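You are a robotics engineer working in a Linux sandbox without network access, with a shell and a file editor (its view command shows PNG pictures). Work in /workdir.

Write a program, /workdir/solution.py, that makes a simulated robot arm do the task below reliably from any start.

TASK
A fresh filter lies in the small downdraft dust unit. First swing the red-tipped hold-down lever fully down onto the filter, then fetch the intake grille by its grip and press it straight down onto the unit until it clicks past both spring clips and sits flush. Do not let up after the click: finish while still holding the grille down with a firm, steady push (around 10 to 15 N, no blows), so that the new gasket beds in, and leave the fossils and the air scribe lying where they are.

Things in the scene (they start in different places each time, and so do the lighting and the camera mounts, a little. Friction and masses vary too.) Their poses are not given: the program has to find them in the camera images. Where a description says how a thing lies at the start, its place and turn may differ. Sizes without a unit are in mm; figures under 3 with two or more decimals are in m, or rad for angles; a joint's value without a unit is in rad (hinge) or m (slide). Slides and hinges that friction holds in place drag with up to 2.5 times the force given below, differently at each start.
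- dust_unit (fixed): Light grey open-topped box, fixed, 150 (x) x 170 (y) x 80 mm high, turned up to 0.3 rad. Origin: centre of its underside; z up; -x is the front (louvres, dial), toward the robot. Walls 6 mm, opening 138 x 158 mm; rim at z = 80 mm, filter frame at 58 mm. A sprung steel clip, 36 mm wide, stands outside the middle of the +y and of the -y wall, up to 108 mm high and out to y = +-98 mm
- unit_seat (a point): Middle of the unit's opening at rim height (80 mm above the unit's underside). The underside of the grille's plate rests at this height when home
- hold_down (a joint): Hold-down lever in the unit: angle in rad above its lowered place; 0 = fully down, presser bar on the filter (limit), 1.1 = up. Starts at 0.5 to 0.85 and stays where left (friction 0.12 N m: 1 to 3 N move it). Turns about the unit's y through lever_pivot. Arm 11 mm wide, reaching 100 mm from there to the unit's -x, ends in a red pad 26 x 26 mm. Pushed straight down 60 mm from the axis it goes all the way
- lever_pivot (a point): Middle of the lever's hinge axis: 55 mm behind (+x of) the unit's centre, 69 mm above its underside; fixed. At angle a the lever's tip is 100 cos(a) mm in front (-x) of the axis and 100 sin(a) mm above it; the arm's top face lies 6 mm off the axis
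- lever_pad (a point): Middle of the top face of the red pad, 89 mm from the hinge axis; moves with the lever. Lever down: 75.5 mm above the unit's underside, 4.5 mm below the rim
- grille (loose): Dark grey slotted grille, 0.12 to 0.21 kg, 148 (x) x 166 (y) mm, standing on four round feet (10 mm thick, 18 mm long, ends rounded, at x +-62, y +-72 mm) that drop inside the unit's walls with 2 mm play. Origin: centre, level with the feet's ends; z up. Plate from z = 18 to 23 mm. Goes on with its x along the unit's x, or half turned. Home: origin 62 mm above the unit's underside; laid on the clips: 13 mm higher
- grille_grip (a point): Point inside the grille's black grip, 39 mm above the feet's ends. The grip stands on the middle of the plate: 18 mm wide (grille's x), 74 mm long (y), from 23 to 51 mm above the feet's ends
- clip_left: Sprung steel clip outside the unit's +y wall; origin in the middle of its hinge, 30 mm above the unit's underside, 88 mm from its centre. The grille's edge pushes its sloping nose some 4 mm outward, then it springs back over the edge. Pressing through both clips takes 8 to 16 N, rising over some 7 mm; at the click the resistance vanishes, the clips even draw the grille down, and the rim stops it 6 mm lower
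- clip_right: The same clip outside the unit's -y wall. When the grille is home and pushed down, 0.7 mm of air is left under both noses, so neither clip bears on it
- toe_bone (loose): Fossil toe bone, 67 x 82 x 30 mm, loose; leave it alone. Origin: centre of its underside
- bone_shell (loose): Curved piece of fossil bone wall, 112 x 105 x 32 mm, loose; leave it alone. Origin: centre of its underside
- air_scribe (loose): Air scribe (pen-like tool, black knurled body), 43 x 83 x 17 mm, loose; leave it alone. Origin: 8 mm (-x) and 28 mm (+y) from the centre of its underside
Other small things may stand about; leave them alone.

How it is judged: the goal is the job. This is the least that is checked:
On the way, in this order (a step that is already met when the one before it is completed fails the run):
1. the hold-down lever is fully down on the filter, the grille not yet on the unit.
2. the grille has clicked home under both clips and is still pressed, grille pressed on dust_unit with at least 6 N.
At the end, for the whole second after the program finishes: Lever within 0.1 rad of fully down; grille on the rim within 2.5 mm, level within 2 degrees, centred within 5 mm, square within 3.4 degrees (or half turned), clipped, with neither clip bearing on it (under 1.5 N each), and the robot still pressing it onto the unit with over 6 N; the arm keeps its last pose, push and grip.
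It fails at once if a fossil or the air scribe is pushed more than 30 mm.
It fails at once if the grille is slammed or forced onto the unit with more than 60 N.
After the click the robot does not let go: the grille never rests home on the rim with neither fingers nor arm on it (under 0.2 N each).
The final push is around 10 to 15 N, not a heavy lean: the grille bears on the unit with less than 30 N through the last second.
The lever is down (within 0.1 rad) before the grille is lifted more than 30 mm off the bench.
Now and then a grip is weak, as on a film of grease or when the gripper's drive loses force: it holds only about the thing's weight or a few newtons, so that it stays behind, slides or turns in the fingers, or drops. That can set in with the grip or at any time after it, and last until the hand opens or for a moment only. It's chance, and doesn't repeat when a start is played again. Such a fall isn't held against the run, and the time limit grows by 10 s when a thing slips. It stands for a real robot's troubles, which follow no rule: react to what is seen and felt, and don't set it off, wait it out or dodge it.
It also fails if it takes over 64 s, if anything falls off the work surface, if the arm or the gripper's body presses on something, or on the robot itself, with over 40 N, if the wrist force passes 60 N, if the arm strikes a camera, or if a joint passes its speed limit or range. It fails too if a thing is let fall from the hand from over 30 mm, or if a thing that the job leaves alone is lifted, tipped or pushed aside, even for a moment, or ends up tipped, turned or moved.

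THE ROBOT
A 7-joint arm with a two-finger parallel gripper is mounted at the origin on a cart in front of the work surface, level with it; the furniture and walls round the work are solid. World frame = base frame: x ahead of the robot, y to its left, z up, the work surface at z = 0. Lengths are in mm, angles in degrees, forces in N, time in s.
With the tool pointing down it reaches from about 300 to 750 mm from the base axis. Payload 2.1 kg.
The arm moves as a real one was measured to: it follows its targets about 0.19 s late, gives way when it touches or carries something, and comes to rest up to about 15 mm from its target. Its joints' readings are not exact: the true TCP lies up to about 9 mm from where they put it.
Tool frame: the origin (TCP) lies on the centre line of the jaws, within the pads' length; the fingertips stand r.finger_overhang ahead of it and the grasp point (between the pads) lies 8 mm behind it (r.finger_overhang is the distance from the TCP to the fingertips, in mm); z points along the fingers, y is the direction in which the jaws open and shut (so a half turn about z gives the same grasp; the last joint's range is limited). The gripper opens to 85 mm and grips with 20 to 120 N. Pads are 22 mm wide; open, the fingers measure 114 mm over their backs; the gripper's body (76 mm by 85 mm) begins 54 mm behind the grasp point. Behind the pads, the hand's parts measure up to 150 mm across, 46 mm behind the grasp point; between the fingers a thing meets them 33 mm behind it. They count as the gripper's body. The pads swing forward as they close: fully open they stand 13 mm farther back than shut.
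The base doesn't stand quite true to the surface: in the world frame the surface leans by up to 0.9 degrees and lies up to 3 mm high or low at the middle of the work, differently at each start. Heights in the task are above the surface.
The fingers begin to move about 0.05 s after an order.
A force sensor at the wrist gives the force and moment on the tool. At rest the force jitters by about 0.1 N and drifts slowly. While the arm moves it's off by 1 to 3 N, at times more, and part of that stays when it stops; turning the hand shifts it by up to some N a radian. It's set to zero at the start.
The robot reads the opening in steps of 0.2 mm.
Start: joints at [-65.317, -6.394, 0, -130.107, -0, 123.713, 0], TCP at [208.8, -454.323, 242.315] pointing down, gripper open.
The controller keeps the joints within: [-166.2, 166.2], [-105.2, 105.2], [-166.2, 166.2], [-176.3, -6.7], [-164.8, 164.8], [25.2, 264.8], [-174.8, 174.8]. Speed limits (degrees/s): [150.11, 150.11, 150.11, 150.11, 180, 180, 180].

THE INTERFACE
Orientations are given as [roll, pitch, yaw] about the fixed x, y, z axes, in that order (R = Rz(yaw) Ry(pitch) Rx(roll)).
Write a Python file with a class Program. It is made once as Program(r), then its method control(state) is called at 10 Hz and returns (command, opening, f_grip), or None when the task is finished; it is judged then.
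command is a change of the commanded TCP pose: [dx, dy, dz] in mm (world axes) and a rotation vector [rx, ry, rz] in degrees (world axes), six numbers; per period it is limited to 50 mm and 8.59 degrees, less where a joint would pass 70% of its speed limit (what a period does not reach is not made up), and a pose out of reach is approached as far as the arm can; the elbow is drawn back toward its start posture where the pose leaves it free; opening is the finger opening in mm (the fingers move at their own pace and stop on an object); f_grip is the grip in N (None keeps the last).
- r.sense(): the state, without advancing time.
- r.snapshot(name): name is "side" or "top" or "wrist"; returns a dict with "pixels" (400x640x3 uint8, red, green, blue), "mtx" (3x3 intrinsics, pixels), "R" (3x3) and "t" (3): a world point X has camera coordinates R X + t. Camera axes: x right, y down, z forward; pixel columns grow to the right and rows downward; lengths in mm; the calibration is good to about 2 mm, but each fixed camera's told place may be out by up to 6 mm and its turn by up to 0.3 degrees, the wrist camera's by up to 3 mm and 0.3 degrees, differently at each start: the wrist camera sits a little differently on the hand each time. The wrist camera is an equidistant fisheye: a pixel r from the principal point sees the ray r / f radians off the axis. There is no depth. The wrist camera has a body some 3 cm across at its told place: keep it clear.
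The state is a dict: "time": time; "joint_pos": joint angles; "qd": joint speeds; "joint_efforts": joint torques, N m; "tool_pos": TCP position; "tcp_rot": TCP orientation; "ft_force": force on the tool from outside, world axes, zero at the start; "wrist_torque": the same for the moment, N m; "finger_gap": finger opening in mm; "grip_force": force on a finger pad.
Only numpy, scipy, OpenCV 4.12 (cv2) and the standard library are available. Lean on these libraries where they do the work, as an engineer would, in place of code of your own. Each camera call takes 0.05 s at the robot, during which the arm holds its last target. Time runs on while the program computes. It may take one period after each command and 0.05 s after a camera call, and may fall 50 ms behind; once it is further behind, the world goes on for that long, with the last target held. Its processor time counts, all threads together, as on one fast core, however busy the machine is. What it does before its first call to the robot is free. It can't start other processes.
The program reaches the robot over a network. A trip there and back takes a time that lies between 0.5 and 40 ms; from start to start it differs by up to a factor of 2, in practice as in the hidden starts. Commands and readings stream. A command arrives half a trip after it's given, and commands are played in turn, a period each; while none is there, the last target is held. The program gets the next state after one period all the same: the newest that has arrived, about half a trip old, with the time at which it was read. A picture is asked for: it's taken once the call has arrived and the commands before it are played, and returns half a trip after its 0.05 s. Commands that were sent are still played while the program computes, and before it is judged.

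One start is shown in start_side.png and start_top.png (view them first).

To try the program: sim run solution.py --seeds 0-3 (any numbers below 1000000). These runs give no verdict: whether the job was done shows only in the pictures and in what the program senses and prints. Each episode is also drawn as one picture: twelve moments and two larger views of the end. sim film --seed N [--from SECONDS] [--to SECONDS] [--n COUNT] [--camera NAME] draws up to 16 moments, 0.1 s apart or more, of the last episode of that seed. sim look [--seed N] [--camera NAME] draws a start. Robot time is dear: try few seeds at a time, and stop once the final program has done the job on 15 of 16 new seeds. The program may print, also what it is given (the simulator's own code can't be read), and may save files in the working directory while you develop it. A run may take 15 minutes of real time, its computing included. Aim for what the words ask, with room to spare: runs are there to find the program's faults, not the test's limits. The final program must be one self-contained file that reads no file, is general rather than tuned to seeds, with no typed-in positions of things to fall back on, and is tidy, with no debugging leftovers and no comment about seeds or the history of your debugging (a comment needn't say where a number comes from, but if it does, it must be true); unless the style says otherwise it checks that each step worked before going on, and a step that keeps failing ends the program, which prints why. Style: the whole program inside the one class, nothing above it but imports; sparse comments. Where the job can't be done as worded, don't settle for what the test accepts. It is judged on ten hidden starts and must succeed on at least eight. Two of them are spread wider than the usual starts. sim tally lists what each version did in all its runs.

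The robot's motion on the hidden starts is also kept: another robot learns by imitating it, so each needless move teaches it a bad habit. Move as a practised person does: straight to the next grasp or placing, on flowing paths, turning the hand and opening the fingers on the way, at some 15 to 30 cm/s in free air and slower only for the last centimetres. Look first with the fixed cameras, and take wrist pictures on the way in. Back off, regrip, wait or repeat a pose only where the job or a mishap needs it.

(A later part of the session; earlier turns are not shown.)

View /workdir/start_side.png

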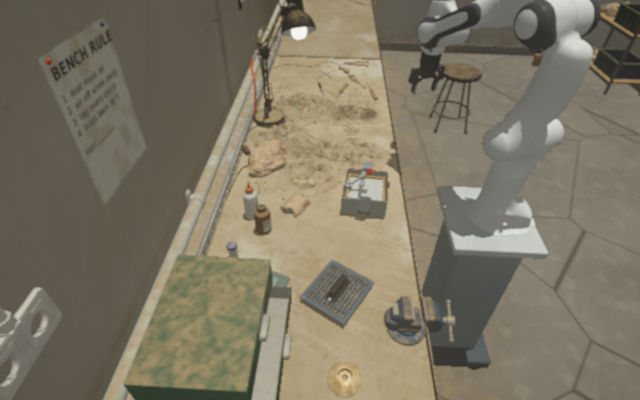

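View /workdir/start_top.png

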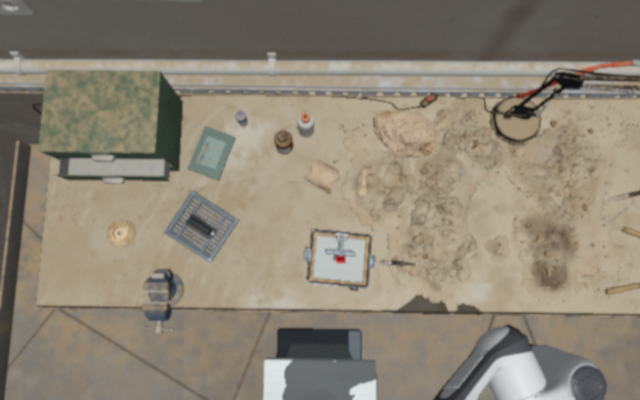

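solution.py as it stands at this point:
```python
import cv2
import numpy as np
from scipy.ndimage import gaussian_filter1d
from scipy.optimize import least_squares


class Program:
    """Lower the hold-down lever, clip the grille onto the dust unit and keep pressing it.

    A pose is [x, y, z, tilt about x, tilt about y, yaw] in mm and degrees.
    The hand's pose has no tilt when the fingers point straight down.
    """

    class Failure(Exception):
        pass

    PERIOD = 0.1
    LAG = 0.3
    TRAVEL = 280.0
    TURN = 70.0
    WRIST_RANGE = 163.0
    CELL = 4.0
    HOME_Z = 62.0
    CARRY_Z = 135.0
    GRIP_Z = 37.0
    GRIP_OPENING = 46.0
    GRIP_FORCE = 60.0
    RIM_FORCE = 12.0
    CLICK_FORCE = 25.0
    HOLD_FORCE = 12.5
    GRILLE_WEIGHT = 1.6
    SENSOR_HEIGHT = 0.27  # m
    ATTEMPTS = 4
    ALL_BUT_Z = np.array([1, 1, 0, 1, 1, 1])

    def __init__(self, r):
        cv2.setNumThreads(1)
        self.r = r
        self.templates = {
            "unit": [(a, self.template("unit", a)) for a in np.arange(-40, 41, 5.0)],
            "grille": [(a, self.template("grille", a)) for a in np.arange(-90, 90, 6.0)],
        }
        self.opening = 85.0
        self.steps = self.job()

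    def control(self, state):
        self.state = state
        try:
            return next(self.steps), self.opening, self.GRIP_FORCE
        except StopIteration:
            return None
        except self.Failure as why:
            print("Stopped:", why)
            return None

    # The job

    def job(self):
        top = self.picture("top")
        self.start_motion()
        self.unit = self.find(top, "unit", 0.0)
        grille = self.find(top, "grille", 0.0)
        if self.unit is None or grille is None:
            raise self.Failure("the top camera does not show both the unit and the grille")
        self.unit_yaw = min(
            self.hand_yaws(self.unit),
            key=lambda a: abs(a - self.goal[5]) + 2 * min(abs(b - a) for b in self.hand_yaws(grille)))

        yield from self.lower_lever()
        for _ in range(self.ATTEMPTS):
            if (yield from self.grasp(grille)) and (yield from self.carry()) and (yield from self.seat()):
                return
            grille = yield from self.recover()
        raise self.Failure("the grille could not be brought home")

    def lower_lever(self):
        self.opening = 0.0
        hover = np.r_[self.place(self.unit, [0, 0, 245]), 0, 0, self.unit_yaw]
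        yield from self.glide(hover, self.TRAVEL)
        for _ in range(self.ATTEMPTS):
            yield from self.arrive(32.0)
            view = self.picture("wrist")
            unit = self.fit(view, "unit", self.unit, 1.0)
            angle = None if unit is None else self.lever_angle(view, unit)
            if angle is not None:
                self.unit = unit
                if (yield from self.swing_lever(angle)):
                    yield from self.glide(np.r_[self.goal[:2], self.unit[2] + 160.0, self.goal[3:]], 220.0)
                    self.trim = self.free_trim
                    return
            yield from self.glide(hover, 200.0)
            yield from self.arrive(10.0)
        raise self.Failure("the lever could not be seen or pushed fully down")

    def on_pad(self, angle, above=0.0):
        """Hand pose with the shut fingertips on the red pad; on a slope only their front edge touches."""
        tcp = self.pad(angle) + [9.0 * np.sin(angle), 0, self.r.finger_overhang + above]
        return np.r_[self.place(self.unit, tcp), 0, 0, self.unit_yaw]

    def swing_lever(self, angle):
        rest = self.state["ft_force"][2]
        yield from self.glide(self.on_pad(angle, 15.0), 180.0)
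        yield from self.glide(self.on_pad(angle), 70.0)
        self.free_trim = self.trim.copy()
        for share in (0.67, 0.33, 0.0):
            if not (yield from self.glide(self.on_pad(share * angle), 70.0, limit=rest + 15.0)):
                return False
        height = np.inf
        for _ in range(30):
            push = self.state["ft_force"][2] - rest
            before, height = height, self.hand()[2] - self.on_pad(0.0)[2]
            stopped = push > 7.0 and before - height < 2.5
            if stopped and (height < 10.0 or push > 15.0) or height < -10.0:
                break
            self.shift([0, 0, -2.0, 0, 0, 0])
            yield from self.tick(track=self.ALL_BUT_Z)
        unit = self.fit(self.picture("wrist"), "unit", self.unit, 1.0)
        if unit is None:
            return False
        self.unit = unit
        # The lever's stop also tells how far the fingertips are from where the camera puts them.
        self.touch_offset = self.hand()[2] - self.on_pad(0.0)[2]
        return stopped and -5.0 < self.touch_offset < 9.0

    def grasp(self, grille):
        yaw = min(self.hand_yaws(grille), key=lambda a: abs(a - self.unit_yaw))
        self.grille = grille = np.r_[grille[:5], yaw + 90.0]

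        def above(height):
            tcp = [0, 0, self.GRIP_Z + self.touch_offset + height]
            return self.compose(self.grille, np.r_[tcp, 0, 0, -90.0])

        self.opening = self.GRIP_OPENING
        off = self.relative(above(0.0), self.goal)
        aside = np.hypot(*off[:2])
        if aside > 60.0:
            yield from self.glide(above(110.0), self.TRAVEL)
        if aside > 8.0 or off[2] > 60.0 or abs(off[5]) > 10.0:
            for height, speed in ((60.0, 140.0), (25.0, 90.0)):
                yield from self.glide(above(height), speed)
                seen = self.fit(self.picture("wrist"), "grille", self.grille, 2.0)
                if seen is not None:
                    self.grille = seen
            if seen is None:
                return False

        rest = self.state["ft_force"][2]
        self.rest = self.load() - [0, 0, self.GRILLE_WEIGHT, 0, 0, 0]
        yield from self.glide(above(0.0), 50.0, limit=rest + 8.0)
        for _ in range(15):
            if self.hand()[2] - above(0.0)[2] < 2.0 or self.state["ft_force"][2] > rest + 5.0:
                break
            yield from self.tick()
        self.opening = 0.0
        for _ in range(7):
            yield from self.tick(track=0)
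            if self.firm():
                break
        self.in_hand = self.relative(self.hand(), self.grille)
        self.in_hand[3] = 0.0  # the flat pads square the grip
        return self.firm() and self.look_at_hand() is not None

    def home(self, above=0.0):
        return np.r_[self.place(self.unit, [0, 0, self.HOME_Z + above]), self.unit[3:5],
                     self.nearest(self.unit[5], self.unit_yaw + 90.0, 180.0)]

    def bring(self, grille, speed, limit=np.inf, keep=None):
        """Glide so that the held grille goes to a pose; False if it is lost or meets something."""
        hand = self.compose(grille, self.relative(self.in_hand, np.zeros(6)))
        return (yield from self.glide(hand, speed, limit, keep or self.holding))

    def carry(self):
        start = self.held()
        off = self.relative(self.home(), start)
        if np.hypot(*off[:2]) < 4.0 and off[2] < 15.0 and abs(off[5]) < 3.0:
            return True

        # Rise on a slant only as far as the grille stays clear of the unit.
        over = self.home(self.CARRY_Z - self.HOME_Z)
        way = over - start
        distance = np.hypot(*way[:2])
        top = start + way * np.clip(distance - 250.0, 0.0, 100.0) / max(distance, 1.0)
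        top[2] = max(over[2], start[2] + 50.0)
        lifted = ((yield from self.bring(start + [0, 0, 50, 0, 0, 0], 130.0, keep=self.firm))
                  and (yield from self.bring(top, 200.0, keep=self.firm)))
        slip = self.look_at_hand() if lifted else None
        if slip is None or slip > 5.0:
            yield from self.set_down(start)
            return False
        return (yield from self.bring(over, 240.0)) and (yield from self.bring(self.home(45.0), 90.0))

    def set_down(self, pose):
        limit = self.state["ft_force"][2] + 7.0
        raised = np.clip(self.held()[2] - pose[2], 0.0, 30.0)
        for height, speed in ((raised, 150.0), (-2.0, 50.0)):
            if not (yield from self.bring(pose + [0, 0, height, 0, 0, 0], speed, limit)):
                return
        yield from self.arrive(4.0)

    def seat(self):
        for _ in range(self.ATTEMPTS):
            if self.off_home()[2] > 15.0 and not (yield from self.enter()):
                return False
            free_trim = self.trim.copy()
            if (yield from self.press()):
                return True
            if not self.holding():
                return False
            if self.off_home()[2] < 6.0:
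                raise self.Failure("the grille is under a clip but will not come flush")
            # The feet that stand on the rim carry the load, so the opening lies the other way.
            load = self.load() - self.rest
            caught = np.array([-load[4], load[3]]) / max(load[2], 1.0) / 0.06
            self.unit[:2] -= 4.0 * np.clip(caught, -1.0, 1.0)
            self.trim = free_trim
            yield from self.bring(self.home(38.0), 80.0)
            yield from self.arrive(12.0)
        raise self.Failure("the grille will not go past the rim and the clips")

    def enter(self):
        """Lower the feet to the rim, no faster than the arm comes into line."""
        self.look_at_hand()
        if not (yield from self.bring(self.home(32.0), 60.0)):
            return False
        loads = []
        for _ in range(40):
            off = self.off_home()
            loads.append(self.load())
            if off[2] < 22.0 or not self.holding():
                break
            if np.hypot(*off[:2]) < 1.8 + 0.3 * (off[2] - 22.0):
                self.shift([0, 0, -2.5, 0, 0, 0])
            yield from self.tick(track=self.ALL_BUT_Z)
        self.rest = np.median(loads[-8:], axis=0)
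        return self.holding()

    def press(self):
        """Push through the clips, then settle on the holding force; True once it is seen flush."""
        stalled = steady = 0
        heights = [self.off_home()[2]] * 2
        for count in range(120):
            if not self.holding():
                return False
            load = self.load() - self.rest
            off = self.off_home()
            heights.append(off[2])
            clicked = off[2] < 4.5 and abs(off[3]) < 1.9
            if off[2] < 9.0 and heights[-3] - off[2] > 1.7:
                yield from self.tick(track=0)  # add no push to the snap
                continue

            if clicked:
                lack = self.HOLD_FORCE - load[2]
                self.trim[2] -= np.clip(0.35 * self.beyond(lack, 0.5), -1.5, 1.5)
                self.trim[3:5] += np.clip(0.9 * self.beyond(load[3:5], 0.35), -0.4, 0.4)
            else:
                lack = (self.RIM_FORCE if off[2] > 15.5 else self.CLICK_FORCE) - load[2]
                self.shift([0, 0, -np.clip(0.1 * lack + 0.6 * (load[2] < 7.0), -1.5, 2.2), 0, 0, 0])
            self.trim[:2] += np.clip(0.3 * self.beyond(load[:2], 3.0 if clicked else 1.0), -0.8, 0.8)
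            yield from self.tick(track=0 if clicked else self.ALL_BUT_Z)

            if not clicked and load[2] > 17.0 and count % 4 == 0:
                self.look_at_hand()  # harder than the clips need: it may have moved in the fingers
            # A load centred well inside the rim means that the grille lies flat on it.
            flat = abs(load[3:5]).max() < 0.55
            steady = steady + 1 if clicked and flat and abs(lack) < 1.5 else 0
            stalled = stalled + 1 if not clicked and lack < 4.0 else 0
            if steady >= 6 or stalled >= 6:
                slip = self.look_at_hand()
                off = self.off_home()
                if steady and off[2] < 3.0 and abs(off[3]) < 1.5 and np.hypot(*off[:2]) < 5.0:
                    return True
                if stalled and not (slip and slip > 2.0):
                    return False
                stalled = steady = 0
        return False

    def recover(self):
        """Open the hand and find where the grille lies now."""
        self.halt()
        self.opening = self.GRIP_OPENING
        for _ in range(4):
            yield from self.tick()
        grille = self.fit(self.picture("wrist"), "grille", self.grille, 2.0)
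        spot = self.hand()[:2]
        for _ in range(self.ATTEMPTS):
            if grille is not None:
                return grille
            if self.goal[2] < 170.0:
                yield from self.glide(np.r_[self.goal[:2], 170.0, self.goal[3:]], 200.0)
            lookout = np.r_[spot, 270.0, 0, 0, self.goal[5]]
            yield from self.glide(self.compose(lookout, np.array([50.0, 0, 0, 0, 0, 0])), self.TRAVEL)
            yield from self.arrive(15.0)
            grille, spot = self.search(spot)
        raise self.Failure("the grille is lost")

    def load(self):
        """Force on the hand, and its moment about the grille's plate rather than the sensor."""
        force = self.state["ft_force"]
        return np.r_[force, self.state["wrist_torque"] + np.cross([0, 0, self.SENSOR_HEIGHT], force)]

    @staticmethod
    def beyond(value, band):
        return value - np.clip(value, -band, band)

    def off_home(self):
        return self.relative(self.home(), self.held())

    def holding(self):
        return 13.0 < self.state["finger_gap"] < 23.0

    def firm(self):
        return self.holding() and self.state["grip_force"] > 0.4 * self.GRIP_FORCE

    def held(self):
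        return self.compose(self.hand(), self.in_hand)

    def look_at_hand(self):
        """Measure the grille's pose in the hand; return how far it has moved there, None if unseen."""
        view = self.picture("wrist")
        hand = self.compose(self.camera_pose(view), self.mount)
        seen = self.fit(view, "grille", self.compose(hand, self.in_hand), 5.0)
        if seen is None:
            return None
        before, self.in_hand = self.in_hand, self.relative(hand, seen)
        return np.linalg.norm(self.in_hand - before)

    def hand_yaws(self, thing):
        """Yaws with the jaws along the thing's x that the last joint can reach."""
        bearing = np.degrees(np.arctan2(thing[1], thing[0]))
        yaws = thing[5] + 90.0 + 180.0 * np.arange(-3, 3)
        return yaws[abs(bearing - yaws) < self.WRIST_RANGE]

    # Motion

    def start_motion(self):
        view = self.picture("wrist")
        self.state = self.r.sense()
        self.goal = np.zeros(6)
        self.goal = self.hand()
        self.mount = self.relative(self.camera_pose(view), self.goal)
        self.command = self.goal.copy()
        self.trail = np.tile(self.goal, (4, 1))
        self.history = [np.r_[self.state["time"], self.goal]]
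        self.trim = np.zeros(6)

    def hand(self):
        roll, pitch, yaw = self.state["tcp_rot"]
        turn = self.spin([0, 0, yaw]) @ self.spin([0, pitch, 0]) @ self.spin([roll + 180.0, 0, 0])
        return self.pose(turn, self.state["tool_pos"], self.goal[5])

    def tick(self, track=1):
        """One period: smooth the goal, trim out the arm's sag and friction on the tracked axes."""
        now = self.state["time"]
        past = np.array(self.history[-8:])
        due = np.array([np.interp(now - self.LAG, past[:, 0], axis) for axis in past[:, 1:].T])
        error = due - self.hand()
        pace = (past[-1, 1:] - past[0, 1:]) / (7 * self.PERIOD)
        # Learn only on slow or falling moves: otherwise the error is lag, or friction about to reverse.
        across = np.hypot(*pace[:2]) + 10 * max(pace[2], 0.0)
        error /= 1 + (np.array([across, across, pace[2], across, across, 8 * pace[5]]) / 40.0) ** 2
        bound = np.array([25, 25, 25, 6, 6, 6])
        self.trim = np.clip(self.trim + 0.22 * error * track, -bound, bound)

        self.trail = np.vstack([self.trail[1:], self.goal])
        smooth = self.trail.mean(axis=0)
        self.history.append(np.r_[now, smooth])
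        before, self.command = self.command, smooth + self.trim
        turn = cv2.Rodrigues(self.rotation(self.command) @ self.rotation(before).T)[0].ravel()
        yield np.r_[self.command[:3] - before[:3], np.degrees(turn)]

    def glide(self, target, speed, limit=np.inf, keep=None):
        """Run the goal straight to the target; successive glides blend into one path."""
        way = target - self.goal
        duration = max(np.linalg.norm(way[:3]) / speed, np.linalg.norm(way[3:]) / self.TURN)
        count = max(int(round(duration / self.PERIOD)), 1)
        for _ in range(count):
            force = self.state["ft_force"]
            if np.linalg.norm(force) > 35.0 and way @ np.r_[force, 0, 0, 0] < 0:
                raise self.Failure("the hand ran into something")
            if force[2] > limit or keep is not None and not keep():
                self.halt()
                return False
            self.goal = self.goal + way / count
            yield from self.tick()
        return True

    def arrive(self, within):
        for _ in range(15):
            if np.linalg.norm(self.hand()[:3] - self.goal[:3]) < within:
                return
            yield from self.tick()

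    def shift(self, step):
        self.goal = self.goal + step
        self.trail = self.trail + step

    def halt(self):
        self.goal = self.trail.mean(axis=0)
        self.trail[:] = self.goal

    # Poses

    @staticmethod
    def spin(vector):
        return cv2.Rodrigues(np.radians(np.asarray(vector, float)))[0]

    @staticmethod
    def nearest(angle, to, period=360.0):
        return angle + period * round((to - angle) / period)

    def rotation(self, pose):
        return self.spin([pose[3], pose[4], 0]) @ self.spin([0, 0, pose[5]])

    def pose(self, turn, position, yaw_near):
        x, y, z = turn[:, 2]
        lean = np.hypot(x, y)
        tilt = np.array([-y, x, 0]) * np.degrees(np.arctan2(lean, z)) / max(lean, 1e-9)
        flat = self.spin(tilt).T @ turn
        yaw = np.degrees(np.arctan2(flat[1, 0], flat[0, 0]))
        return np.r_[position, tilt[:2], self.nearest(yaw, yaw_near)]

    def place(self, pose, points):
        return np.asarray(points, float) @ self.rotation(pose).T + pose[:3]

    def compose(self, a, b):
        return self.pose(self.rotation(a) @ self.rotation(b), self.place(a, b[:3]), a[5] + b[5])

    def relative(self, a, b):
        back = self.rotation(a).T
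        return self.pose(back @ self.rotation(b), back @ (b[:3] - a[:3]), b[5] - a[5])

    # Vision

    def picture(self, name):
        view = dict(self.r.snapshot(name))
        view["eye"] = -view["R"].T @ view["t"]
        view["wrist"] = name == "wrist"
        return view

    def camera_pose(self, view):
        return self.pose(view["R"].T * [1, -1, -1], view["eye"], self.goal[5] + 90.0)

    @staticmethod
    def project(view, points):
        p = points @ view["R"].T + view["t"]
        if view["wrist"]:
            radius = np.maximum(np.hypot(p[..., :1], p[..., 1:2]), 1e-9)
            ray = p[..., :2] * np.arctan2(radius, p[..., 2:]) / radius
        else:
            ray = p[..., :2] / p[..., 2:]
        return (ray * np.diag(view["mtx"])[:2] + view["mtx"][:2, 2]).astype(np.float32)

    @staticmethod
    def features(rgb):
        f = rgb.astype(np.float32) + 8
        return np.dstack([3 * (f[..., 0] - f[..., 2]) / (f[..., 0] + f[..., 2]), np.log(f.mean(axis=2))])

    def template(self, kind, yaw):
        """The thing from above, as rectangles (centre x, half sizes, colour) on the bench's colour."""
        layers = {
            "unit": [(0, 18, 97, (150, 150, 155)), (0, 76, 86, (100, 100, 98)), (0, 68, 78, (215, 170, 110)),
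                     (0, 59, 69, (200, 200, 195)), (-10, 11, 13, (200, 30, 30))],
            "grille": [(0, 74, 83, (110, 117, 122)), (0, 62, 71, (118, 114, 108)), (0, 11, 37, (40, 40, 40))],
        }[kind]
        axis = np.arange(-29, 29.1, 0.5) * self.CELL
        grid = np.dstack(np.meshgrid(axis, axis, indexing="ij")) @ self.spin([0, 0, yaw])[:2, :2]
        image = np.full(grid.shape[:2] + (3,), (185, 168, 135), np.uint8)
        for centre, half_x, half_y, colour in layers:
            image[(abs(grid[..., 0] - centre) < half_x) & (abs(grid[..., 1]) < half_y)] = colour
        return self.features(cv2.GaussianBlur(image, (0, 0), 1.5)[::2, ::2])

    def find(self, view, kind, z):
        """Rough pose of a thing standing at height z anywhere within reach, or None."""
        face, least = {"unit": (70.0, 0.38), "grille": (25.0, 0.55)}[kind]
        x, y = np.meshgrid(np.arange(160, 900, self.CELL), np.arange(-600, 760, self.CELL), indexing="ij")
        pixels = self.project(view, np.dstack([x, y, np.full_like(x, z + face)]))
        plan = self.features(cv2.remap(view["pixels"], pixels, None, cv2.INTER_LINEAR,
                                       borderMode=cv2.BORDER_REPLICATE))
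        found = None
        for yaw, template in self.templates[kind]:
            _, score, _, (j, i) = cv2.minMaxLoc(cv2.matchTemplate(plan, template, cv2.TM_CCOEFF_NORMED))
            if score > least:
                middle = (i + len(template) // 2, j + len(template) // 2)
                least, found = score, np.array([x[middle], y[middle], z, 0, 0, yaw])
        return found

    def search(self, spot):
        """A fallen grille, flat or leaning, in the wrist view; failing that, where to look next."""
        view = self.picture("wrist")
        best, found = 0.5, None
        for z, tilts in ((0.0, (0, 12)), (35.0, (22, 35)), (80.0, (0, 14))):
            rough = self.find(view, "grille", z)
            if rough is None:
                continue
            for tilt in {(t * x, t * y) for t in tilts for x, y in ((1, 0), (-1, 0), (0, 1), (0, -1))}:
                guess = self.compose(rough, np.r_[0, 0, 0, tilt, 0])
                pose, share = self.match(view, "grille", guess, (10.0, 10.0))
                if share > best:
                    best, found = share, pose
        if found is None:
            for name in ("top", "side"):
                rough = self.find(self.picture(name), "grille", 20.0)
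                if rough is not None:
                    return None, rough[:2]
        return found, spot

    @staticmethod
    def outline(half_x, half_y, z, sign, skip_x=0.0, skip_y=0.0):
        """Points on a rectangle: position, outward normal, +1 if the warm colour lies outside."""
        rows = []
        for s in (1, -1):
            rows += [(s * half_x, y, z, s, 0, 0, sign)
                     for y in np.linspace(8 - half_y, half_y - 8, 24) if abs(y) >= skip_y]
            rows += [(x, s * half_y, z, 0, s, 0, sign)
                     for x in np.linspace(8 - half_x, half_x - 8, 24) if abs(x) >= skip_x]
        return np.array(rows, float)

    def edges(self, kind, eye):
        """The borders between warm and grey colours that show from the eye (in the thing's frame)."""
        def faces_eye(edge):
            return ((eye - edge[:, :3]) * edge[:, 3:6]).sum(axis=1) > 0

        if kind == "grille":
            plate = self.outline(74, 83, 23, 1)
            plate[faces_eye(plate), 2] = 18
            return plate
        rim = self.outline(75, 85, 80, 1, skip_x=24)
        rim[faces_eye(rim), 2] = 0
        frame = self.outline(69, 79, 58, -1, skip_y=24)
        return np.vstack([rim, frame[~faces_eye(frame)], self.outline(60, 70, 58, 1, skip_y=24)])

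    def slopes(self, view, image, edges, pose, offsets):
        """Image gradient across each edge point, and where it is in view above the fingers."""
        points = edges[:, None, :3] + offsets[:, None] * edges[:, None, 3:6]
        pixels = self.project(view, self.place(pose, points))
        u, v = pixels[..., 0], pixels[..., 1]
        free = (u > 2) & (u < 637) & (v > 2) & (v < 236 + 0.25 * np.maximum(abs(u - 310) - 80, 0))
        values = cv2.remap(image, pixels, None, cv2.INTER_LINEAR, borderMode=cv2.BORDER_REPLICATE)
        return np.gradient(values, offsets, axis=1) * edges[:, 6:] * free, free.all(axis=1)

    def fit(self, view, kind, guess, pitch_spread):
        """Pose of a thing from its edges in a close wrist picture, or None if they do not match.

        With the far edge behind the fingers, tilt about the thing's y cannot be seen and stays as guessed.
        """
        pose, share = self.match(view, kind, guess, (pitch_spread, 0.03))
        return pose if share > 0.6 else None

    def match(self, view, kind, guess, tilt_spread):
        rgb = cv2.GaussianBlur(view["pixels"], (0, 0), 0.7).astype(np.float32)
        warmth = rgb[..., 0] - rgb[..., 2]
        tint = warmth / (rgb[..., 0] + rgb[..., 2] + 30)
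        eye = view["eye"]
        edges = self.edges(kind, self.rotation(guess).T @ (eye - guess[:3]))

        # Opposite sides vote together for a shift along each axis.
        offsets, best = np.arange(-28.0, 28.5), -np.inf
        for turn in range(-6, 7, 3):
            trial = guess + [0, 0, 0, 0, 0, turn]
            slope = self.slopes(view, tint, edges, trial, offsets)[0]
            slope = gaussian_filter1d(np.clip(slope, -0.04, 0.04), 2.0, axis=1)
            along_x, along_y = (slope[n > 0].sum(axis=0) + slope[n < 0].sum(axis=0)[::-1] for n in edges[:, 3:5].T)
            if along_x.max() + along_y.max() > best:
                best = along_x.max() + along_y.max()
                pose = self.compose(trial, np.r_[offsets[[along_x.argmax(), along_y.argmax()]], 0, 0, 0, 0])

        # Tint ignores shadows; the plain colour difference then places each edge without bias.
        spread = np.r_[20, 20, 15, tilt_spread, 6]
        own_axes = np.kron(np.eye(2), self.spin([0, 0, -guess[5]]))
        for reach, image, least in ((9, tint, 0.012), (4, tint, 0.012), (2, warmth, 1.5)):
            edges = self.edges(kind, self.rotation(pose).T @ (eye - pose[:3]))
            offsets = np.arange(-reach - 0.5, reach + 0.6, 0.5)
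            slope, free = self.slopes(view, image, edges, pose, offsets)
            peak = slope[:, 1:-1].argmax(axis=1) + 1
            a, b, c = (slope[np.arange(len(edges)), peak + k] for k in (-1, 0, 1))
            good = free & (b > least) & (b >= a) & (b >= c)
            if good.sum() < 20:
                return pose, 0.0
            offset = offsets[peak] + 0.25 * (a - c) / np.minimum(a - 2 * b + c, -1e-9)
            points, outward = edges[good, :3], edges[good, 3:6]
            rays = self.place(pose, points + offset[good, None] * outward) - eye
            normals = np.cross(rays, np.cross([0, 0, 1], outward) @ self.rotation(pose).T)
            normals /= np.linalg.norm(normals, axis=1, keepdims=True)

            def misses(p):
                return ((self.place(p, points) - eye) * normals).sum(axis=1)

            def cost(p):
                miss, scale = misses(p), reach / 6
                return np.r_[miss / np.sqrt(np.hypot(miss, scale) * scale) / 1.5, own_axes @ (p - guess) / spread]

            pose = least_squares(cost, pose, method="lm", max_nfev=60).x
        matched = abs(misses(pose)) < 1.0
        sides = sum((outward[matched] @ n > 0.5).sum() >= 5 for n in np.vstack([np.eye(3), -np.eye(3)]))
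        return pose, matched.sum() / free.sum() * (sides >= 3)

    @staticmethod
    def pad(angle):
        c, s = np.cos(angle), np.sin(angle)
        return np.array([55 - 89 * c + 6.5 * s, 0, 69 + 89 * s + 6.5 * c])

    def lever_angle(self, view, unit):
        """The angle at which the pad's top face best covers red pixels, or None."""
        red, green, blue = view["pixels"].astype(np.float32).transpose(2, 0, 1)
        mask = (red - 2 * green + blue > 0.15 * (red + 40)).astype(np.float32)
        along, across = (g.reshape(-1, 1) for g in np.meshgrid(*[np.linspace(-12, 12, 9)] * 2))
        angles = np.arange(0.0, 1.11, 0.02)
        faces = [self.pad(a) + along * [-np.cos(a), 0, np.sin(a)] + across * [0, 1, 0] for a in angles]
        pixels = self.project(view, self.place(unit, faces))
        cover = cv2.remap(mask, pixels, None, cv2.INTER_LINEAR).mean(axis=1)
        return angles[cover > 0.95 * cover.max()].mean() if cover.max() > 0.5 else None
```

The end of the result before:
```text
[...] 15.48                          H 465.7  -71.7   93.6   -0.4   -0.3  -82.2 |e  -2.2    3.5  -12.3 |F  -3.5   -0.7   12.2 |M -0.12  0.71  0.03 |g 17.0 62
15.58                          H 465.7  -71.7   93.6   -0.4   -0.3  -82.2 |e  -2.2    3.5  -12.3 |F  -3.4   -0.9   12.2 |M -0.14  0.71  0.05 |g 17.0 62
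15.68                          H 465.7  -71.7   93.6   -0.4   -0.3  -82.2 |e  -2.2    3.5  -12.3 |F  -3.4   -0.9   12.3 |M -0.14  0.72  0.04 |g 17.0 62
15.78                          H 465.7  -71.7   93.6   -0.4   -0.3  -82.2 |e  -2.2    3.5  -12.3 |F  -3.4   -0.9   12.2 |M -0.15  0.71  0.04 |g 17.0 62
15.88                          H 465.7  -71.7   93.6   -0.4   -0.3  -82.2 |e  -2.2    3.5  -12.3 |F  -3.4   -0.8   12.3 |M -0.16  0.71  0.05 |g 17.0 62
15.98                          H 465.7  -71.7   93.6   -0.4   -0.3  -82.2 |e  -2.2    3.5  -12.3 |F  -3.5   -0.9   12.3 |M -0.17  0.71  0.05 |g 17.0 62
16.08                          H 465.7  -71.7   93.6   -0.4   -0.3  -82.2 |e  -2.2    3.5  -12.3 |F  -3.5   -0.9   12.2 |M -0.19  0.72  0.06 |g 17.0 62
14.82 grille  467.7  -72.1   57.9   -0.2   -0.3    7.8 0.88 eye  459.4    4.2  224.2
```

```bash
cd /workdir; sed -n 1,400p solution.py; awk 'length>120' solution.py; python3 -m pyflakes solution.py 2>&1 | head
```

```text
import cv2
import numpy as np
from scipy.ndimage import gaussian_filter1d
from scipy.optimize import least_squares


class Program:
    """Lower the hold-down lever, clip the grille onto the dust unit and keep pressing it.

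    A pose is [x, y, z, tilt about x, tilt about y, yaw] in mm and degrees.
    The hand's pose has no tilt when the fingers point straight down.
    """

    class Failure(Exception):
        pass

    PERIOD = 0.1
    LAG = 0.3
    TRAVEL = 280.0
    TURN = 70.0
    WRIST_RANGE = 163.0
    CELL = 4.0
    HOME_Z = 62.0
    CARRY_Z = 135.0
    GRIP_Z = 37.0
    GRIP_OPENING = 46.0
    GRIP_FORCE = 60.0
    RIM_FORCE = 12.0
    CLICK_FORCE = 25.0
    HOLD_FORCE = 12.5
    GRILLE_WEIGHT = 1.6
    SENSOR_HEIGHT = 0.27  # m
    ATTEMPTS = 4
    ALL_BUT_Z = np.array([1, 1, 0, 1, 1, 1])

    def __init__(self, r):
        cv2.setNumThreads(1)
        self.r = r
        self.templates = {
            "unit": [(a, self.template("unit", a)) for a in np.arange(-40, 41, 5.0)],
            "grille": [(a, self.template("grille", a)) for a in np.arange(-90, 90, 6.0)],
        }
        self.opening = 85.0
        self.steps = self.job()

    def control(self, state):
        self.state = state
        try:
            return next(self.steps), self.opening, self.GRIP_FORCE
        except StopIteration:
            return None
        except self.Failure as why:
            print("Stopped:", why)
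            return None

    # The job

    def job(self):
        top = self.picture("top")
        self.start_motion()
        self.unit = self.find(top, "unit", 0.0)
        grille = self.find(top, "grille", 0.0)
        if self.unit is None or grille is None:
            raise self.Failure("the top camera does not show both the unit and the grille")
        self.unit_yaw = min(
            self.hand_yaws(self.unit),
            key=lambda a: abs(a - self.goal[5]) + 2 * min(abs(b - a) for b in self.hand_yaws(grille)))

        yield from self.lower_lever()
        for _ in range(self.ATTEMPTS):
            if (yield from self.grasp(grille)) and (yield from self.carry()) and (yield from self.seat()):
                return
            grille = yield from self.recover()
        raise self.Failure("the grille could not be brought home")

    def lower_lever(self):
        self.opening = 0.0
        hover = np.r_[self.place(self.unit, [0, 0, 245]), 0, 0, self.unit_yaw]
        yield from self.glide(hover, self.TRAVEL)
        for _ in range(self.ATTEMPTS):
            yield from self.arrive(32.0)
            view = self.picture("wrist")
            unit = self.fit(view, "unit", self.unit, 1.0)
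            angle = None if unit is None else self.lever_angle(view, unit)
            if angle is not None:
                self.unit = unit
                if (yield from self.swing_lever(angle)):
                    yield from self.glide(np.r_[self.goal[:2], self.unit[2] + 160.0, self.goal[3:]], 220.0)
                    self.trim = self.free_trim
                    return
            yield from self.glide(hover, 200.0)
            yield from self.arrive(10.0)
        raise self.Failure("the lever could not be seen or pushed fully down")

    def on_pad(self, angle, above=0.0):
        """Hand pose with the shut fingertips on the red pad; on a slope only their front edge touches."""
        tcp = self.pad(angle) + [9.0 * np.sin(angle), 0, self.r.finger_overhang + above]
        return np.r_[self.place(self.unit, tcp), 0, 0, self.unit_yaw]

    def swing_lever(self, angle):
        rest = self.state["ft_force"][2]
        yield from self.glide(self.on_pad(angle, 15.0), 180.0)
        yield from self.glide(self.on_pad(angle), 70.0)
        self.free_trim = self.trim.copy()
        for share in (0.67, 0.33, 0.0):
            if not (yield from self.glide(self.on_pad(share * angle), 70.0, limit=rest + 15.0)):
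                return False
        height = np.inf
        for _ in range(30):
            push = self.state["ft_force"][2] - rest
            before, height = height, self.hand()[2] - self.on_pad(0.0)[2]
            stopped = push > 7.0 and before - height < 2.5
            if stopped and (height < 10.0 or push > 15.0) or height < -10.0:
                break
            self.shift([0, 0, -2.0, 0, 0, 0])
            yield from self.tick(track=self.ALL_BUT_Z)
        unit = self.fit(self.picture("wrist"), "unit", self.unit, 1.0)
        if unit is None:
            return False
        self.unit = unit
        # The lever's stop also tells how far the fingertips are from where the camera puts them.
        self.touch_offset = self.hand()[2] - self.on_pad(0.0)[2]
        return stopped and -5.0 < self.touch_offset < 9.0

    def grasp(self, grille):
        yaw = min(self.hand_yaws(grille), key=lambda a: abs(a - self.unit_yaw))
        self.grille = grille = np.r_[grille[:5], yaw + 90.0]

        def above(height):
            tcp = [0, 0, self.GRIP_Z + self.touch_offset + height]
            return self.compose(self.grille, np.r_[tcp, 0, 0, -90.0])

        self.opening = self.GRIP_OPENING
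        off = self.relative(above(0.0), self.goal)
        aside = np.hypot(*off[:2])
        if aside > 60.0:
            yield from self.glide(above(110.0), self.TRAVEL)
        if aside > 8.0 or off[2] > 60.0 or abs(off[5]) > 10.0:
            for height, speed in ((60.0, 140.0), (25.0, 90.0)):
                yield from self.glide(above(height), speed)
                seen = self.fit(self.picture("wrist"), "grille", self.grille, 2.0)
                if seen is not None:
                    self.grille = seen
            if seen is None:
                return False

        rest = self.state["ft_force"][2]
        self.rest = self.load() - [0, 0, self.GRILLE_WEIGHT, 0, 0, 0]
        yield from self.glide(above(0.0), 50.0, limit=rest + 8.0)
        for _ in range(15):
            if self.hand()[2] - above(0.0)[2] < 2.0 or self.state["ft_force"][2] > rest + 5.0:
                break
            yield from self.tick()
        self.opening = 0.0
        for _ in range(7):
            yield from self.tick(track=0)
            if self.firm():
                break
        self.in_hand = self.relative(self.hand(), self.grille)
        self.in_hand[3] = 0.0  # the flat pads square the grip
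        return self.firm() and self.look_at_hand() is not None

    def home(self, above=0.0):
        return np.r_[self.place(self.unit, [0, 0, self.HOME_Z + above]), self.unit[3:5],
                     self.nearest(self.unit[5], self.unit_yaw + 90.0, 180.0)]

    def bring(self, grille, speed, limit=np.inf, keep=None):
        """Glide so that the held grille goes to a pose; False if it is lost or meets something."""
        hand = self.compose(grille, self.relative(self.in_hand, np.zeros(6)))
        return (yield from self.glide(hand, speed, limit, keep or self.holding))

    def carry(self):
        start = self.held()
        off = self.relative(self.home(), start)
        if np.hypot(*off[:2]) < 4.0 and off[2] < 15.0 and abs(off[5]) < 3.0:
            return True

        # Rise on a slant only as far as the grille stays clear of the unit.
        over = self.home(self.CARRY_Z - self.HOME_Z)
        way = over - start
        distance = np.hypot(*way[:2])
        top = start + way * np.clip(distance - 250.0, 0.0, 100.0) / max(distance, 1.0)
        top[2] = max(over[2], start[2] + 50.0)
        lifted = ((yield from self.bring(start + [0, 0, 50, 0, 0, 0], 130.0, keep=self.firm))
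                  and (yield from self.bring(top, 200.0, keep=self.firm)))
        slip = self.look_at_hand() if lifted else None
        if slip is None or slip > 5.0:
            yield from self.set_down(start)
            return False
        return (yield from self.bring(over, 240.0)) and (yield from self.bring(self.home(45.0), 90.0))

    def set_down(self, pose):
        limit = self.state["ft_force"][2] + 7.0
        raised = np.clip(self.held()[2] - pose[2], 0.0, 30.0)
        for height, speed in ((raised, 150.0), (-2.0, 50.0)):
            if not (yield from self.bring(pose + [0, 0, height, 0, 0, 0], speed, limit)):
                return
        yield from self.arrive(4.0)

    def seat(self):
        for _ in range(self.ATTEMPTS):
            if self.off_home()[2] > 15.0 and not (yield from self.enter()):
                return False
            free_trim = self.trim.copy()
            if (yield from self.press()):
                return True
            if not self.holding():
                return False
            if self.off_home()[2] < 6.0:
                raise self.Failure("the grille is under a clip but will not come flush")
            # The feet that stand on the rim carry the load, so the opening lies the other way.
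            load = self.load() - self.rest
            caught = np.array([-load[4], load[3]]) / max(load[2], 1.0) / 0.06
            self.unit[:2] -= 4.0 * np.clip(caught, -1.0, 1.0)
            self.trim = free_trim
            yield from self.bring(self.home(38.0), 80.0)
            yield from self.arrive(12.0)
        raise self.Failure("the grille will not go past the rim and the clips")

    def enter(self):
        """Lower the feet to the rim, no faster than the arm comes into line."""
        self.look_at_hand()
        if not (yield from self.bring(self.home(32.0), 60.0)):
            return False
        loads = []
        for _ in range(40):
            off = self.off_home()
            loads.append(self.load())
            if off[2] < 22.0 or not self.holding():
                break
            if np.hypot(*off[:2]) < 1.8 + 0.3 * (off[2] - 22.0):
                self.shift([0, 0, -2.5, 0, 0, 0])
            yield from self.tick(track=self.ALL_BUT_Z)
        self.rest = np.median(loads[-8:], axis=0)
        return self.holding()

    def press(self):
        """Push through the clips, then settle on the holding force; True once it is seen flush."""
        stalled = steady = 0
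        heights = [self.off_home()[2]] * 2
        for count in range(120):
            if not self.holding():
                return False
            load = self.load() - self.rest
            off = self.off_home()
            heights.append(off[2])
            clicked = off[2] < 4.5 and abs(off[3]) < 1.9
            if off[2] < 9.0 and heights[-3] - off[2] > 1.7:
                yield from self.tick(track=0)  # add no push to the snap
                continue

            if clicked:
                lack = self.HOLD_FORCE - load[2]
                self.trim[2] -= np.clip(0.35 * self.beyond(lack, 0.5), -1.5, 1.5)
                self.trim[3:5] += np.clip(0.9 * self.beyond(load[3:5], 0.35), -0.4, 0.4)
            else:
                lack = (self.RIM_FORCE if off[2] > 15.5 else self.CLICK_FORCE) - load[2]
                self.shift([0, 0, -np.clip(0.1 * lack + 0.6 * (load[2] < 7.0), -1.5, 2.2), 0, 0, 0])
            self.trim[:2] += np.clip(0.3 * self.beyond(load[:2], 3.0 if clicked else 1.0), -0.8, 0.8)
            yield from self.tick(track=0 if clicked else self.ALL_BUT_Z)

            if not clicked and load[2] > 17.0 and count % 4 == 0:
                self.look_at_hand()  # harder than the clips need: it may have moved in the fingers
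            # A load centred well inside the rim means that the grille lies flat on it.
            flat = abs(load[3:5]).max() < 0.55
            steady = steady + 1 if clicked and flat and abs(lack) < 1.5 else 0
            stalled = stalled + 1 if not clicked and lack < 4.0 else 0
            if steady >= 6 or stalled >= 6:
                slip = self.look_at_hand()
                off = self.off_home()
                if steady and off[2] < 3.0 and abs(off[3]) < 1.5 and np.hypot(*off[:2]) < 5.0:
                    return True
                if stalled and not (slip and slip > 2.0):
                    return False
                stalled = steady = 0
        return False

    def recover(self):
        """Open the hand and find where the grille lies now."""
        self.halt()
        self.opening = self.GRIP_OPENING
        for _ in range(4):
            yield from self.tick()
        grille = self.fit(self.picture("wrist"), "grille", self.grille, 2.0)
        spot = self.hand()[:2]
        for _ in range(self.ATTEMPTS):
            if grille is not None:
                return grille
            if self.goal[2] < 170.0:
                yield from self.glide(np.r_[self.goal[:2], 170.0, self.goal[3:]], 200.0)
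            lookout = np.r_[spot, 270.0, 0, 0, self.goal[5]]
            yield from self.glide(self.compose(lookout, np.array([50.0, 0, 0, 0, 0, 0])), self.TRAVEL)
            yield from self.arrive(15.0)
            grille, spot = self.search(spot)
        raise self.Failure("the grille is lost")

    def load(self):
        """Force on the hand, and its moment about the grille's plate rather than the sensor."""
        force = self.state["ft_force"]
        return np.r_[force, self.state["wrist_torque"] + np.cross([0, 0, self.SENSOR_HEIGHT], force)]

    @staticmethod
    def beyond(value, band):
        return value - np.clip(value, -band, band)

    def off_home(self):
        return self.relative(self.home(), self.held())

    def holding(self):
        return 13.0 < self.state["finger_gap"] < 23.0

    def firm(self):
        return self.holding() and self.state["grip_force"] > 0.4 * self.GRIP_FORCE

    def held(self):
        return self.compose(self.hand(), self.in_hand)

    def look_at_hand(self):
        """Measure the grille's pose in the hand; return how far it has moved there, None if unseen."""
        view = self.picture("wrist")
        hand = self.compose(self.camera_pose(view), self.mount)
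        seen = self.fit(view, "grille", self.compose(hand, self.in_hand), 5.0)
        if seen is None:
            return None
        before, self.in_hand = self.in_hand, self.relative(hand, seen)
        return np.linalg.norm(self.in_hand - before)

    def hand_yaws(self, thing):
        """Yaws with the jaws along the thing's x that the last joint can reach."""
        bearing = np.degrees(np.arctan2(thing[1], thing[0]))
        yaws = thing[5] + 90.0 + 180.0 * np.arange(-3, 3)
        return yaws[abs(bearing - yaws) < self.WRIST_RANGE]

    # Motion

    def start_motion(self):
        view = self.picture("wrist")
        self.state = self.r.sense()
        self.goal = np.zeros(6)
        self.goal = self.hand()
        self.mount = self.relative(self.camera_pose(view), self.goal)
        self.command = self.goal.copy()
        self.trail = np.tile(self.goal, (4, 1))
        self.history = [np.r_[self.state["time"], self.goal]]
        self.trim = np.zeros(6)

    def hand(self):
        roll, pitch, yaw = self.state["tcp_rot"]
        turn = self.spin([0, 0, yaw]) @ self.spin([0, pitch, 0]) @ self.spin([roll + 180.0, 0, 0])
        return self.pose(turn, self.state["tool_pos"], self.goal[5])

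    def tick(self, track=1):
        """One period: smooth the goal, trim out the arm's sag and friction on the tracked axes."""
        now = self.state["time"]
        past = np.array(self.history[-8:])
        due = np.array([np.interp(now - self.LAG, past[:, 0], axis) for axis in past[:, 1:].T])
        error = due - self.hand()
        pace = (past[-1, 1:] - past[0, 1:]) / (7 * self.PERIOD)
        # Learn only on slow or falling moves: otherwise the error is lag, or friction about to reverse.
        across = np.hypot(*pace[:2]) + 10 * max(pace[2], 0.0)
        error /= 1 + (np.array([across, across, pace[2], across, across, 8 * pace[5]]) / 40.0) ** 2
        bound = np.array([25, 25, 25, 6, 6, 6])
        self.trim = np.clip(self.trim + 0.22 * error * track, -bound, bound)

        self.trail = np.vstack([self.trail[1:], self.goal])
        smooth = self.trail.mean(axis=0)
        self.history.append(np.r_[now, smooth])
        before, self.command = self.command, smooth + self.trim
        turn = cv2.Rodrigues(self.rotation(self.command) @ self.rotation(before).T)[0].ravel()
        yield np.r_[self.command[:3] - before[:3], np.degrees(turn)]

    def glide(self, target, speed, limit=np.inf, keep=None):
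        """Run the goal straight to the target; successive glides blend into one path."""
        way = target - self.goal
        duration = max(np.linalg.norm(way[:3]) / speed, np.linalg.norm(way[3:]) / self.TURN)
        count = max(int(round(duration / self.PERIOD)), 1)
        for _ in range(count):
            force = self.state["ft_force"]
            if np.linalg.norm(force) > 35.0 and way @ np.r_[force, 0, 0, 0] < 0:
                raise self.Failure("the hand ran into something")
            if force[2] > limit or keep is not None and not keep():
                self.halt()
                return False
            self.goal = self.goal + way / count
            yield from self.tick()
        return True

    def arrive(self, within):
        for _ in range(15):
            if np.linalg.norm(self.hand()[:3] - self.goal[:3]) < within:
                return
            yield from self.tick()

    def shift(self, step):
        self.goal = self.goal + step
        self.trail = self.trail + step

    def halt(self):
        self.goal = self.trail.mean(axis=0)
        self.trail[:] = self.goal
```

```bash
cd /workdir; cat > dev/t.py <<'E'
import pickle,glob,sys,numpy as np
sys.path.insert(0,'/workdir'); from solution import Program
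P=Program(None); V=[]
for f in sorted(glob.glob('/workdir/data/r_*'))[-12:]:
    log,pics=pickle.load(open(f,'rb')); V+=[v for v in pics if v['fits'] and v['fits'][0][2][0]==5.0][1:]
for d in([0,0,5,0,0,0],[0,0,10,0,0,0],[0,0,15,0,0,0],[0,0,22,0,0,0],[0,0,-10,0,0,0],[0,0,-18,0,0,0],[0,0,0,8,0,0],[0,8,8,-10,0,0],[0,0,10,18,0,0]):
    ok=none=bad=0
    for v in V:
        t=v['fits'][0][3][0]; p=P.fit(v,'grille',P.compose(t,np.array(d,float)),5.0)
        if p is None: none+=1
        elif np.linalg.norm(p-t)<2: ok+=1
        else: bad+=1
    print(d,ok,none,bad)
E
python3 dev/t.py
```

```text
[0, 0, 5, 0, 0, 0] 12 20 3
[0, 0, 10, 0, 0, 0] 1 31 3
[0, 0, 15, 0, 0, 0] 0 28 7
[0, 0, 22, 0, 0, 0] 0 29 6
[0, 0, -10, 0, 0, 0] 13 11 11
[0, 0, -18, 0, 0, 0] 0 4 31
[0, 0, 0, 8, 0, 0] 19 14 2
[0, 8, 8, -10, 0, 0] 35 0 0
[0, 0, 10, 18, 0, 0] 0 34 1
```

```bash
cd /workdir; cat > dev/t2.py <<'E'
exec(open('dev/t.py').read().split('for d in')[0])
import solution
np.set_printoptions(precision=1,suppress=True)
ls=solution.least_squares
def spy(c,p,**k):
    r=ls(c,p,**k); print('   ',P.relative(t,p),'->',P.relative(t,r.x),r.nfev,len(r.fun)); return r
solution.least_squares=spy
for v in V[:6]:
    t=v['fits'][0][3][0]; print(P.match(v,'grille',P.compose(t,np.array([0,0,6.,0,0,0])),(5,.03))[1])
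E
python3 dev/t2.py
```

```text
    [ 3. -1.  6. -0.  0. -0.] -> [ 0.  -0.1 -0.2  0.   0.   0. ] 7 52
    [ 0.  -0.1 -0.2  0.   0.   0. ] -> [ 0.  -0.  -0.4  0.1  0.   0. ] 5 54
    [ 0.  -0.  -0.4  0.1  0.   0. ] -> [ 0.  0. -0.  0.  0.  0.] 7 54
1.0
    [-28.  -1.   6.  -0.  -0.  -0.] -> [-29.1  -0.7  11.4   0.9   0.    0.3] 7 36
    [-29.1  -0.7  11.4   0.9   0.    0.3] -> [-29.5  -0.9  12.7   0.4   0.    0.1] 13 36
    [-29.5  -0.9  12.7   0.4   0.    0.1] -> [-29.3  -0.7  12.4   0.5   0.    0.2] 9 37
0.0
    [28.  0.  6.  0. -0.  0.] -> [27.  -0.4  7.2  1.4  0.   0.2] 8 35
    [27.  -0.4  7.2  1.4  0.   0.2] -> [26.3  0.6  4.5  2.9  0.  -0.1] 12 30
    [26.3  0.6  4.5  2.9  0.  -0.1] -> [25.   1.2  4.4  3.9  0.  -0.2] 11 42
0.0
    [28. -0.  6. -0. -0. -0.] -> [26.5 -0.4  7.6  0.6  0.   0.1] 7 35
    [26.5 -0.4  7.6  0.6  0.   0.1] -> [25.5 -0.3  5.8 -0.1 -0.  -0.2] 8 30
    [25.5 -0.3  5.8 -0.1 -0.  -0.2] -> [24.4  0.4  5.9  1.1  0.  -0.3] 14 39
0.0
    [28. -0.  6. -0. -0.  0.] -> [26.3 -0.4  7.4  0.6  0.   0. ] 10 36
    [26.3 -0.4  7.4  0.6  0.   0. ] -> [26.5 -0.2  8.3  0.2 -0.  -0.1] 6 31
    [26.5 -0.2  8.3  0.2 -0.  -0.1] -> [25.4 -0.1  9.   0.4 -0.  -0.2] 46 38
0.0
    [ 3. -1.  6. -0. -0. -0.] -> [ 0.1 -0.1 -0.5 -0.  -0.   0. ] 9 52
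    [ 0.1 -0.1 -0.5 -0.  -0.   0. ] -> [ 0.1 -0.1 -0.6  0.1 -0.   0. ] 4 54
    [ 0.1 -0.1 -0.6  0.1 -0.   0. ] -> [-0.  0. -0.  0. -0.  0.] 6 54
1.0
```

```bash
cd /workdir; python3 - <<'E'
exec(open('dev/ed.py').read())
rep('''        pose, share = self.match(view, kind, guess, (pitch_spread, 0.03))
        return pose if share > 0.6 else None
''','''        best, found = 0.6, None
        for rise in (0.0, -9.0, -18.0, 9.0):
            pose, share = self.match(view, kind, guess + [0, 0, rise, 0, 0, 0], (pitch_spread, 0.03))
            if share > best:
                best, found = share, pose
            if best > 0.8:
                break
        return found
''')
rep("        # Opposite sides vote together for a shift along each axis.\n","        # Opposite sides vote together for a shift along each axis; blur keeps the slats out of it.\n        blur = 4.5 if kind == \"grille\" else 2.0\n")
rep("0.04, 0.04), 2.0, axis=1)","0.04, 0.04), blur, axis=1)")
between("        loads = []\n","            if np.hypot(*off[:2]) < 1.8",'''        loads = [self.rest]
        for _ in range(40):
            off = self.off_home()
            if off[2] < 22.0 or self.load()[2] > self.rest[2] + 6.0 or not self.holding():
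                break
            loads.append(self.load())
''')
save()
E
python3 dev/t.py; cat > dev/t3.py <<'E'
import pickle,glob,sys,numpy as np
sys.path.insert(0,'/workdir'); from solution import Program
P=Program(None); n=bad=0; rng=np.random.default_rng(0); res={}
for f in sorted(glob.glob('/workdir/data/r_*'))[5:]:
    log,pics=pickle.load(open(f,'rb'))
    for i,v in enumerate([v for v in pics if v['fits']][:4]):
        k,g,sp,(t,sh)=v['fits'][0]
        for j in range(4):
            big=i in(0,2); d=rng.uniform(-1,1,6)*([22,22,12,0,0,6] if big else [6,6,5,0,0,2])
            p=P.fit(v,k,t+d,sp[0]); r=res.setdefault(i,[0,0,0])
            r[1 if p is None else 0 if np.linalg.norm(p-t)<2.5 else 2]+=1
print(res)
E
python3 dev/t3.py
```

```text
[0, 0, 5, 0, 0, 0] 35 0 0
[0, 0, 10, 0, 0, 0] 34 0 1
[0, 0, 15, 0, 0, 0] 30 0 5
[0, 0, 22, 0, 0, 0] 27 1 7
[0, 0, -10, 0, 0, 0] 27 0 8
[0, 0, -18, 0, 0, 0] 7 0 28
[0, 0, 0, 8, 0, 0] 35 0 0
[0, 8, 8, -10, 0, 0] 35 0 0
[0, 0, 10, 18, 0, 0] 26 0 9
{0: [108, 0, 0], 1: [104, 0, 4], 2: [106, 0, 2], 3: [108, 0, 0]}
```

```bash
cd /workdir; python3 - <<'E'
exec(open('dev/ed.py').read())
rep('''        matched = abs(misses(pose)) < 1.0
''','''        matched = abs(misses(pose)) < 1.0
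        if kind == "grille":
            # The frame is still grey 7 mm in from its edge; a slat is not.
            across = self.project(view, self.place(pose, [points + k * outward for k in (2.0, -1.5, -7.0)]))
            outside, edge, inside = cv2.remap(tint, across, None, cv2.INTER_LINEAR)
            matched &= inside < (outside + edge) / 2
''')
rep("(0.0, -9.0, -18.0, 9.0)","(0.0, -9.0, 9.0, -18.0, 18.0)")
save()
E
python3 dev/t.py; sed -i 's/^            r\[1 if/            if p is not None and np.linalg.norm(p-t)>2.5: print(f[-12:],i,sh,(p-t).round(1),d.round())\n&/' dev/t3.py; python3 dev/t3.py
python3 - <<'E'
import pickle,glob,sys,numpy as np
sys.path.insert(0,'/workdir'); from solution import Program
P=Program(None); o=[]
for f in sorted(glob.glob('/workdir/data/r_*'))[5:]:
    log,pics=pickle.load(open(f,'rb'))
    for v in pics:
        if v['fits']:
            k,g,sp,(t,sh)=max(v['fits'],key=lambda f:f[3][1])
            if sh>.6:
                p,s=P.match(v,k,g,sp)
                if s<sh-.05 or np.linalg.norm(p-t)>1: print(f[-12:],v['time'],k,round(sh,2),round(s,2),(p-t).round(1))
E
```

```text
[0, 0, 5, 0, 0, 0] 35 0 0
[0, 0, 10, 0, 0, 0] 35 0 0
[0, 0, 15, 0, 0, 0] 33 0 2
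[0, 0, 22, 0, 0, 0] 34 0 1
[0, 0, -10, 0, 0, 0] 33 0 2
[0, 0, -18, 0, 0, 0] 23 0 12
[0, 0, 0, 8, 0, 0] 35 0 0
[0, 8, 8, -10, 0, 0] 35 0 0
[0, 0, 10, 18, 0, 0] 33 0 2
53026330.pkl 1 0.9083333333333333 [-4.   1.6 -0.1  0.1  0.   0. ] [ 3.  0. -5. -0. -0.  2.]
53026330.pkl 1 0.9083333333333333 [-4.   1.6 -0.1  0.1  0.   0. ] [-0.  3.  4. -0.  0.  1.]
53026330.pkl 1 0.9083333333333333 [-4.   1.6 -0.1  0.1  0.   0. ] [ 1. -1. -1. -0. -0. -0.]
53026330.pkl 1 0.9083333333333333 [-4.   1.7 -0.1  0.1  0.   0. ] [-1. -3. -4.  0.  0. -1.]
{0: [108, 0, 0], 1: [104, 0, 4], 2: [108, 0, 0], 3: [108, 0, 0]}
53026330.pkl 4.9333 unit 0.91 0.91 [-3.9  1.5  0.   0.   0.   0. ]
```

```bash
cd /workdir; cat > dev/t4.py <<'E'
exec(open('dev/t.py').read().split('for d in')[0])
for d in([0,0,-18,0,0,0],[0,0,15,0,0,0],[0,0,-10,0,0,0]):
  for v in V:
    t=v['fits'][0][3][0]; g=P.compose(t,np.array(d,float)); p=P.fit(v,'grille',g,5.0)
    if np.linalg.norm(p-t)>2: print(d[2],v['time'],P.relative(t,p).round(1),[round(float(P.match(v,'grille',g+[0,0,r,0,0,0],(5,.03))[1]),2) for r in(0,-9,9,-18,18)])
E
python3 dev/t4.py
```

```text
-18 11.025 [  7.6   0.8 -15.3  -0.4   0.   -0.1] [0.94, 0.92, 1.0, 0.92, 1.0]
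-18 13.1583 [ -8.1   1.1 -15.1  -0.1  -0.    0.1] [0.92, 0.75, 1.0, 0.75, 1.0]
-18 14.7167 [ -8.2   0.9 -15.1   0.    0.    0.1] [0.96, 0.0, 1.0, 0.94, 1.0]
-18 10.4167 [  7.3   0.9 -15.7   0.2  -0.    0. ] [0.92, 0.94, 1.0, 0.0, 1.0]
-18 10.7333 [ 13.8   1.7 -28.5   0.2   0.   -0. ] [0.0, 0.94, 1.0, 0.96, 1.0]
-18 10.7 [ 11.8   0.7 -24.6  -0.4  -0.   -0. ] [0.0, 0.88, 1.0, 0.0, 1.0]
-18 11.7083 [-15.5   1.9 -28.8  -0.    0.    0. ] [0.0, 0.83, 1.0, 0.94, 1.0]
-18 10.9417 [-15.6   2.2 -30.3   0.7  -0.   -0.1] [0.0, 0.92, 1.0, 0.92, 1.0]
-18 13.8167 [  7.5   0.9 -15.9  -0.1  -0.    0. ] [0.94, 0.83, 1.0, 0.83, 1.0]
-18 19.3667 [ 12.9   1.7 -27.3  -0.1   0.   -0.1] [0.85, 0.83, 0.94, 0.83, 0.94]
-18 11.5083 [ 14.8   1.4 -30.2  -0.3  -0.   -0. ] [0.0, 0.94, 1.0, 0.94, 1.0]
-18 11.0667 [-15.9   1.4 -29.6  -0.2   0.    0. ] [0.0, 0.94, 1.0, 0.75, 1.0]
15 11.5083 [ 6.7 -0.7 12.7  0.3 -0.  -0.1] [0.83, 1.0, 0.0, 1.0, 0.0]
15 9.6 [ 3.4 -0.1  6.1  0.6 -0.  -0.1] [0.91, 1.0, 0.0, 1.0, 0.0]
-10 11.025 [  7.6   0.8 -15.3  -0.4   0.   -0.1] [0.94, 0.94, 1.0, 0.92, 1.0]
-10 10.4167 [  7.3   0.9 -15.7   0.2  -0.    0. ] [0.92, 0.92, 1.0, 0.94, 1.0]
```

```bash
cd /workdir; python3 - <<'E'
exec(open('dev/ed.py').read())
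rep("            if best > 0.8:\n","            if best > {\"unit\": 0.8, \"grille\": 0.97}[kind]:\n")
rep("            if share > best:\n                best, found = share, pose\n            if best >","            if share > best + 0.02:\n                best, found = share, pose\n            if best >")
save()
E
python3 dev/t.py; cp solution.py dev/with.py; python3 - <<'E'
exec(open('dev/ed.py').read())
between('        if kind == "grille":\n            # The frame is still','        sides =','')
save()
E
python3 dev/t.py
```

```text
[0, 0, 5, 0, 0, 0] 35 0 0
[0, 0, 10, 0, 0, 0] 35 0 0
[0, 0, 15, 0, 0, 0] 35 0 0
[0, 0, 22, 0, 0, 0] 34 0 1
[0, 0, -10, 0, 0, 0] 35 0 0
[0, 0, -18, 0, 0, 0] 35 0 0
[0, 0, 0, 8, 0, 0] 35 0 0
[0, 8, 8, -10, 0, 0] 35 0 0
[0, 0, 10, 18, 0, 0] 35 0 0
[0, 0, 5, 0, 0, 0] 35 0 0
[0, 0, 10, 0, 0, 0] 35 0 0
[0, 0, 15, 0, 0, 0] 35 0 0
[0, 0, 22, 0, 0, 0] 34 0 1
[0, 0, -10, 0, 0, 0] 31 0 4
[0, 0, -18, 0, 0, 0] 25 0 10
[0, 0, 0, 8, 0, 0] 35 0 0
[0, 8, 8, -10, 0, 0] 35 0 0
[0, 0, 10, 18, 0, 0] 34 0 1
```

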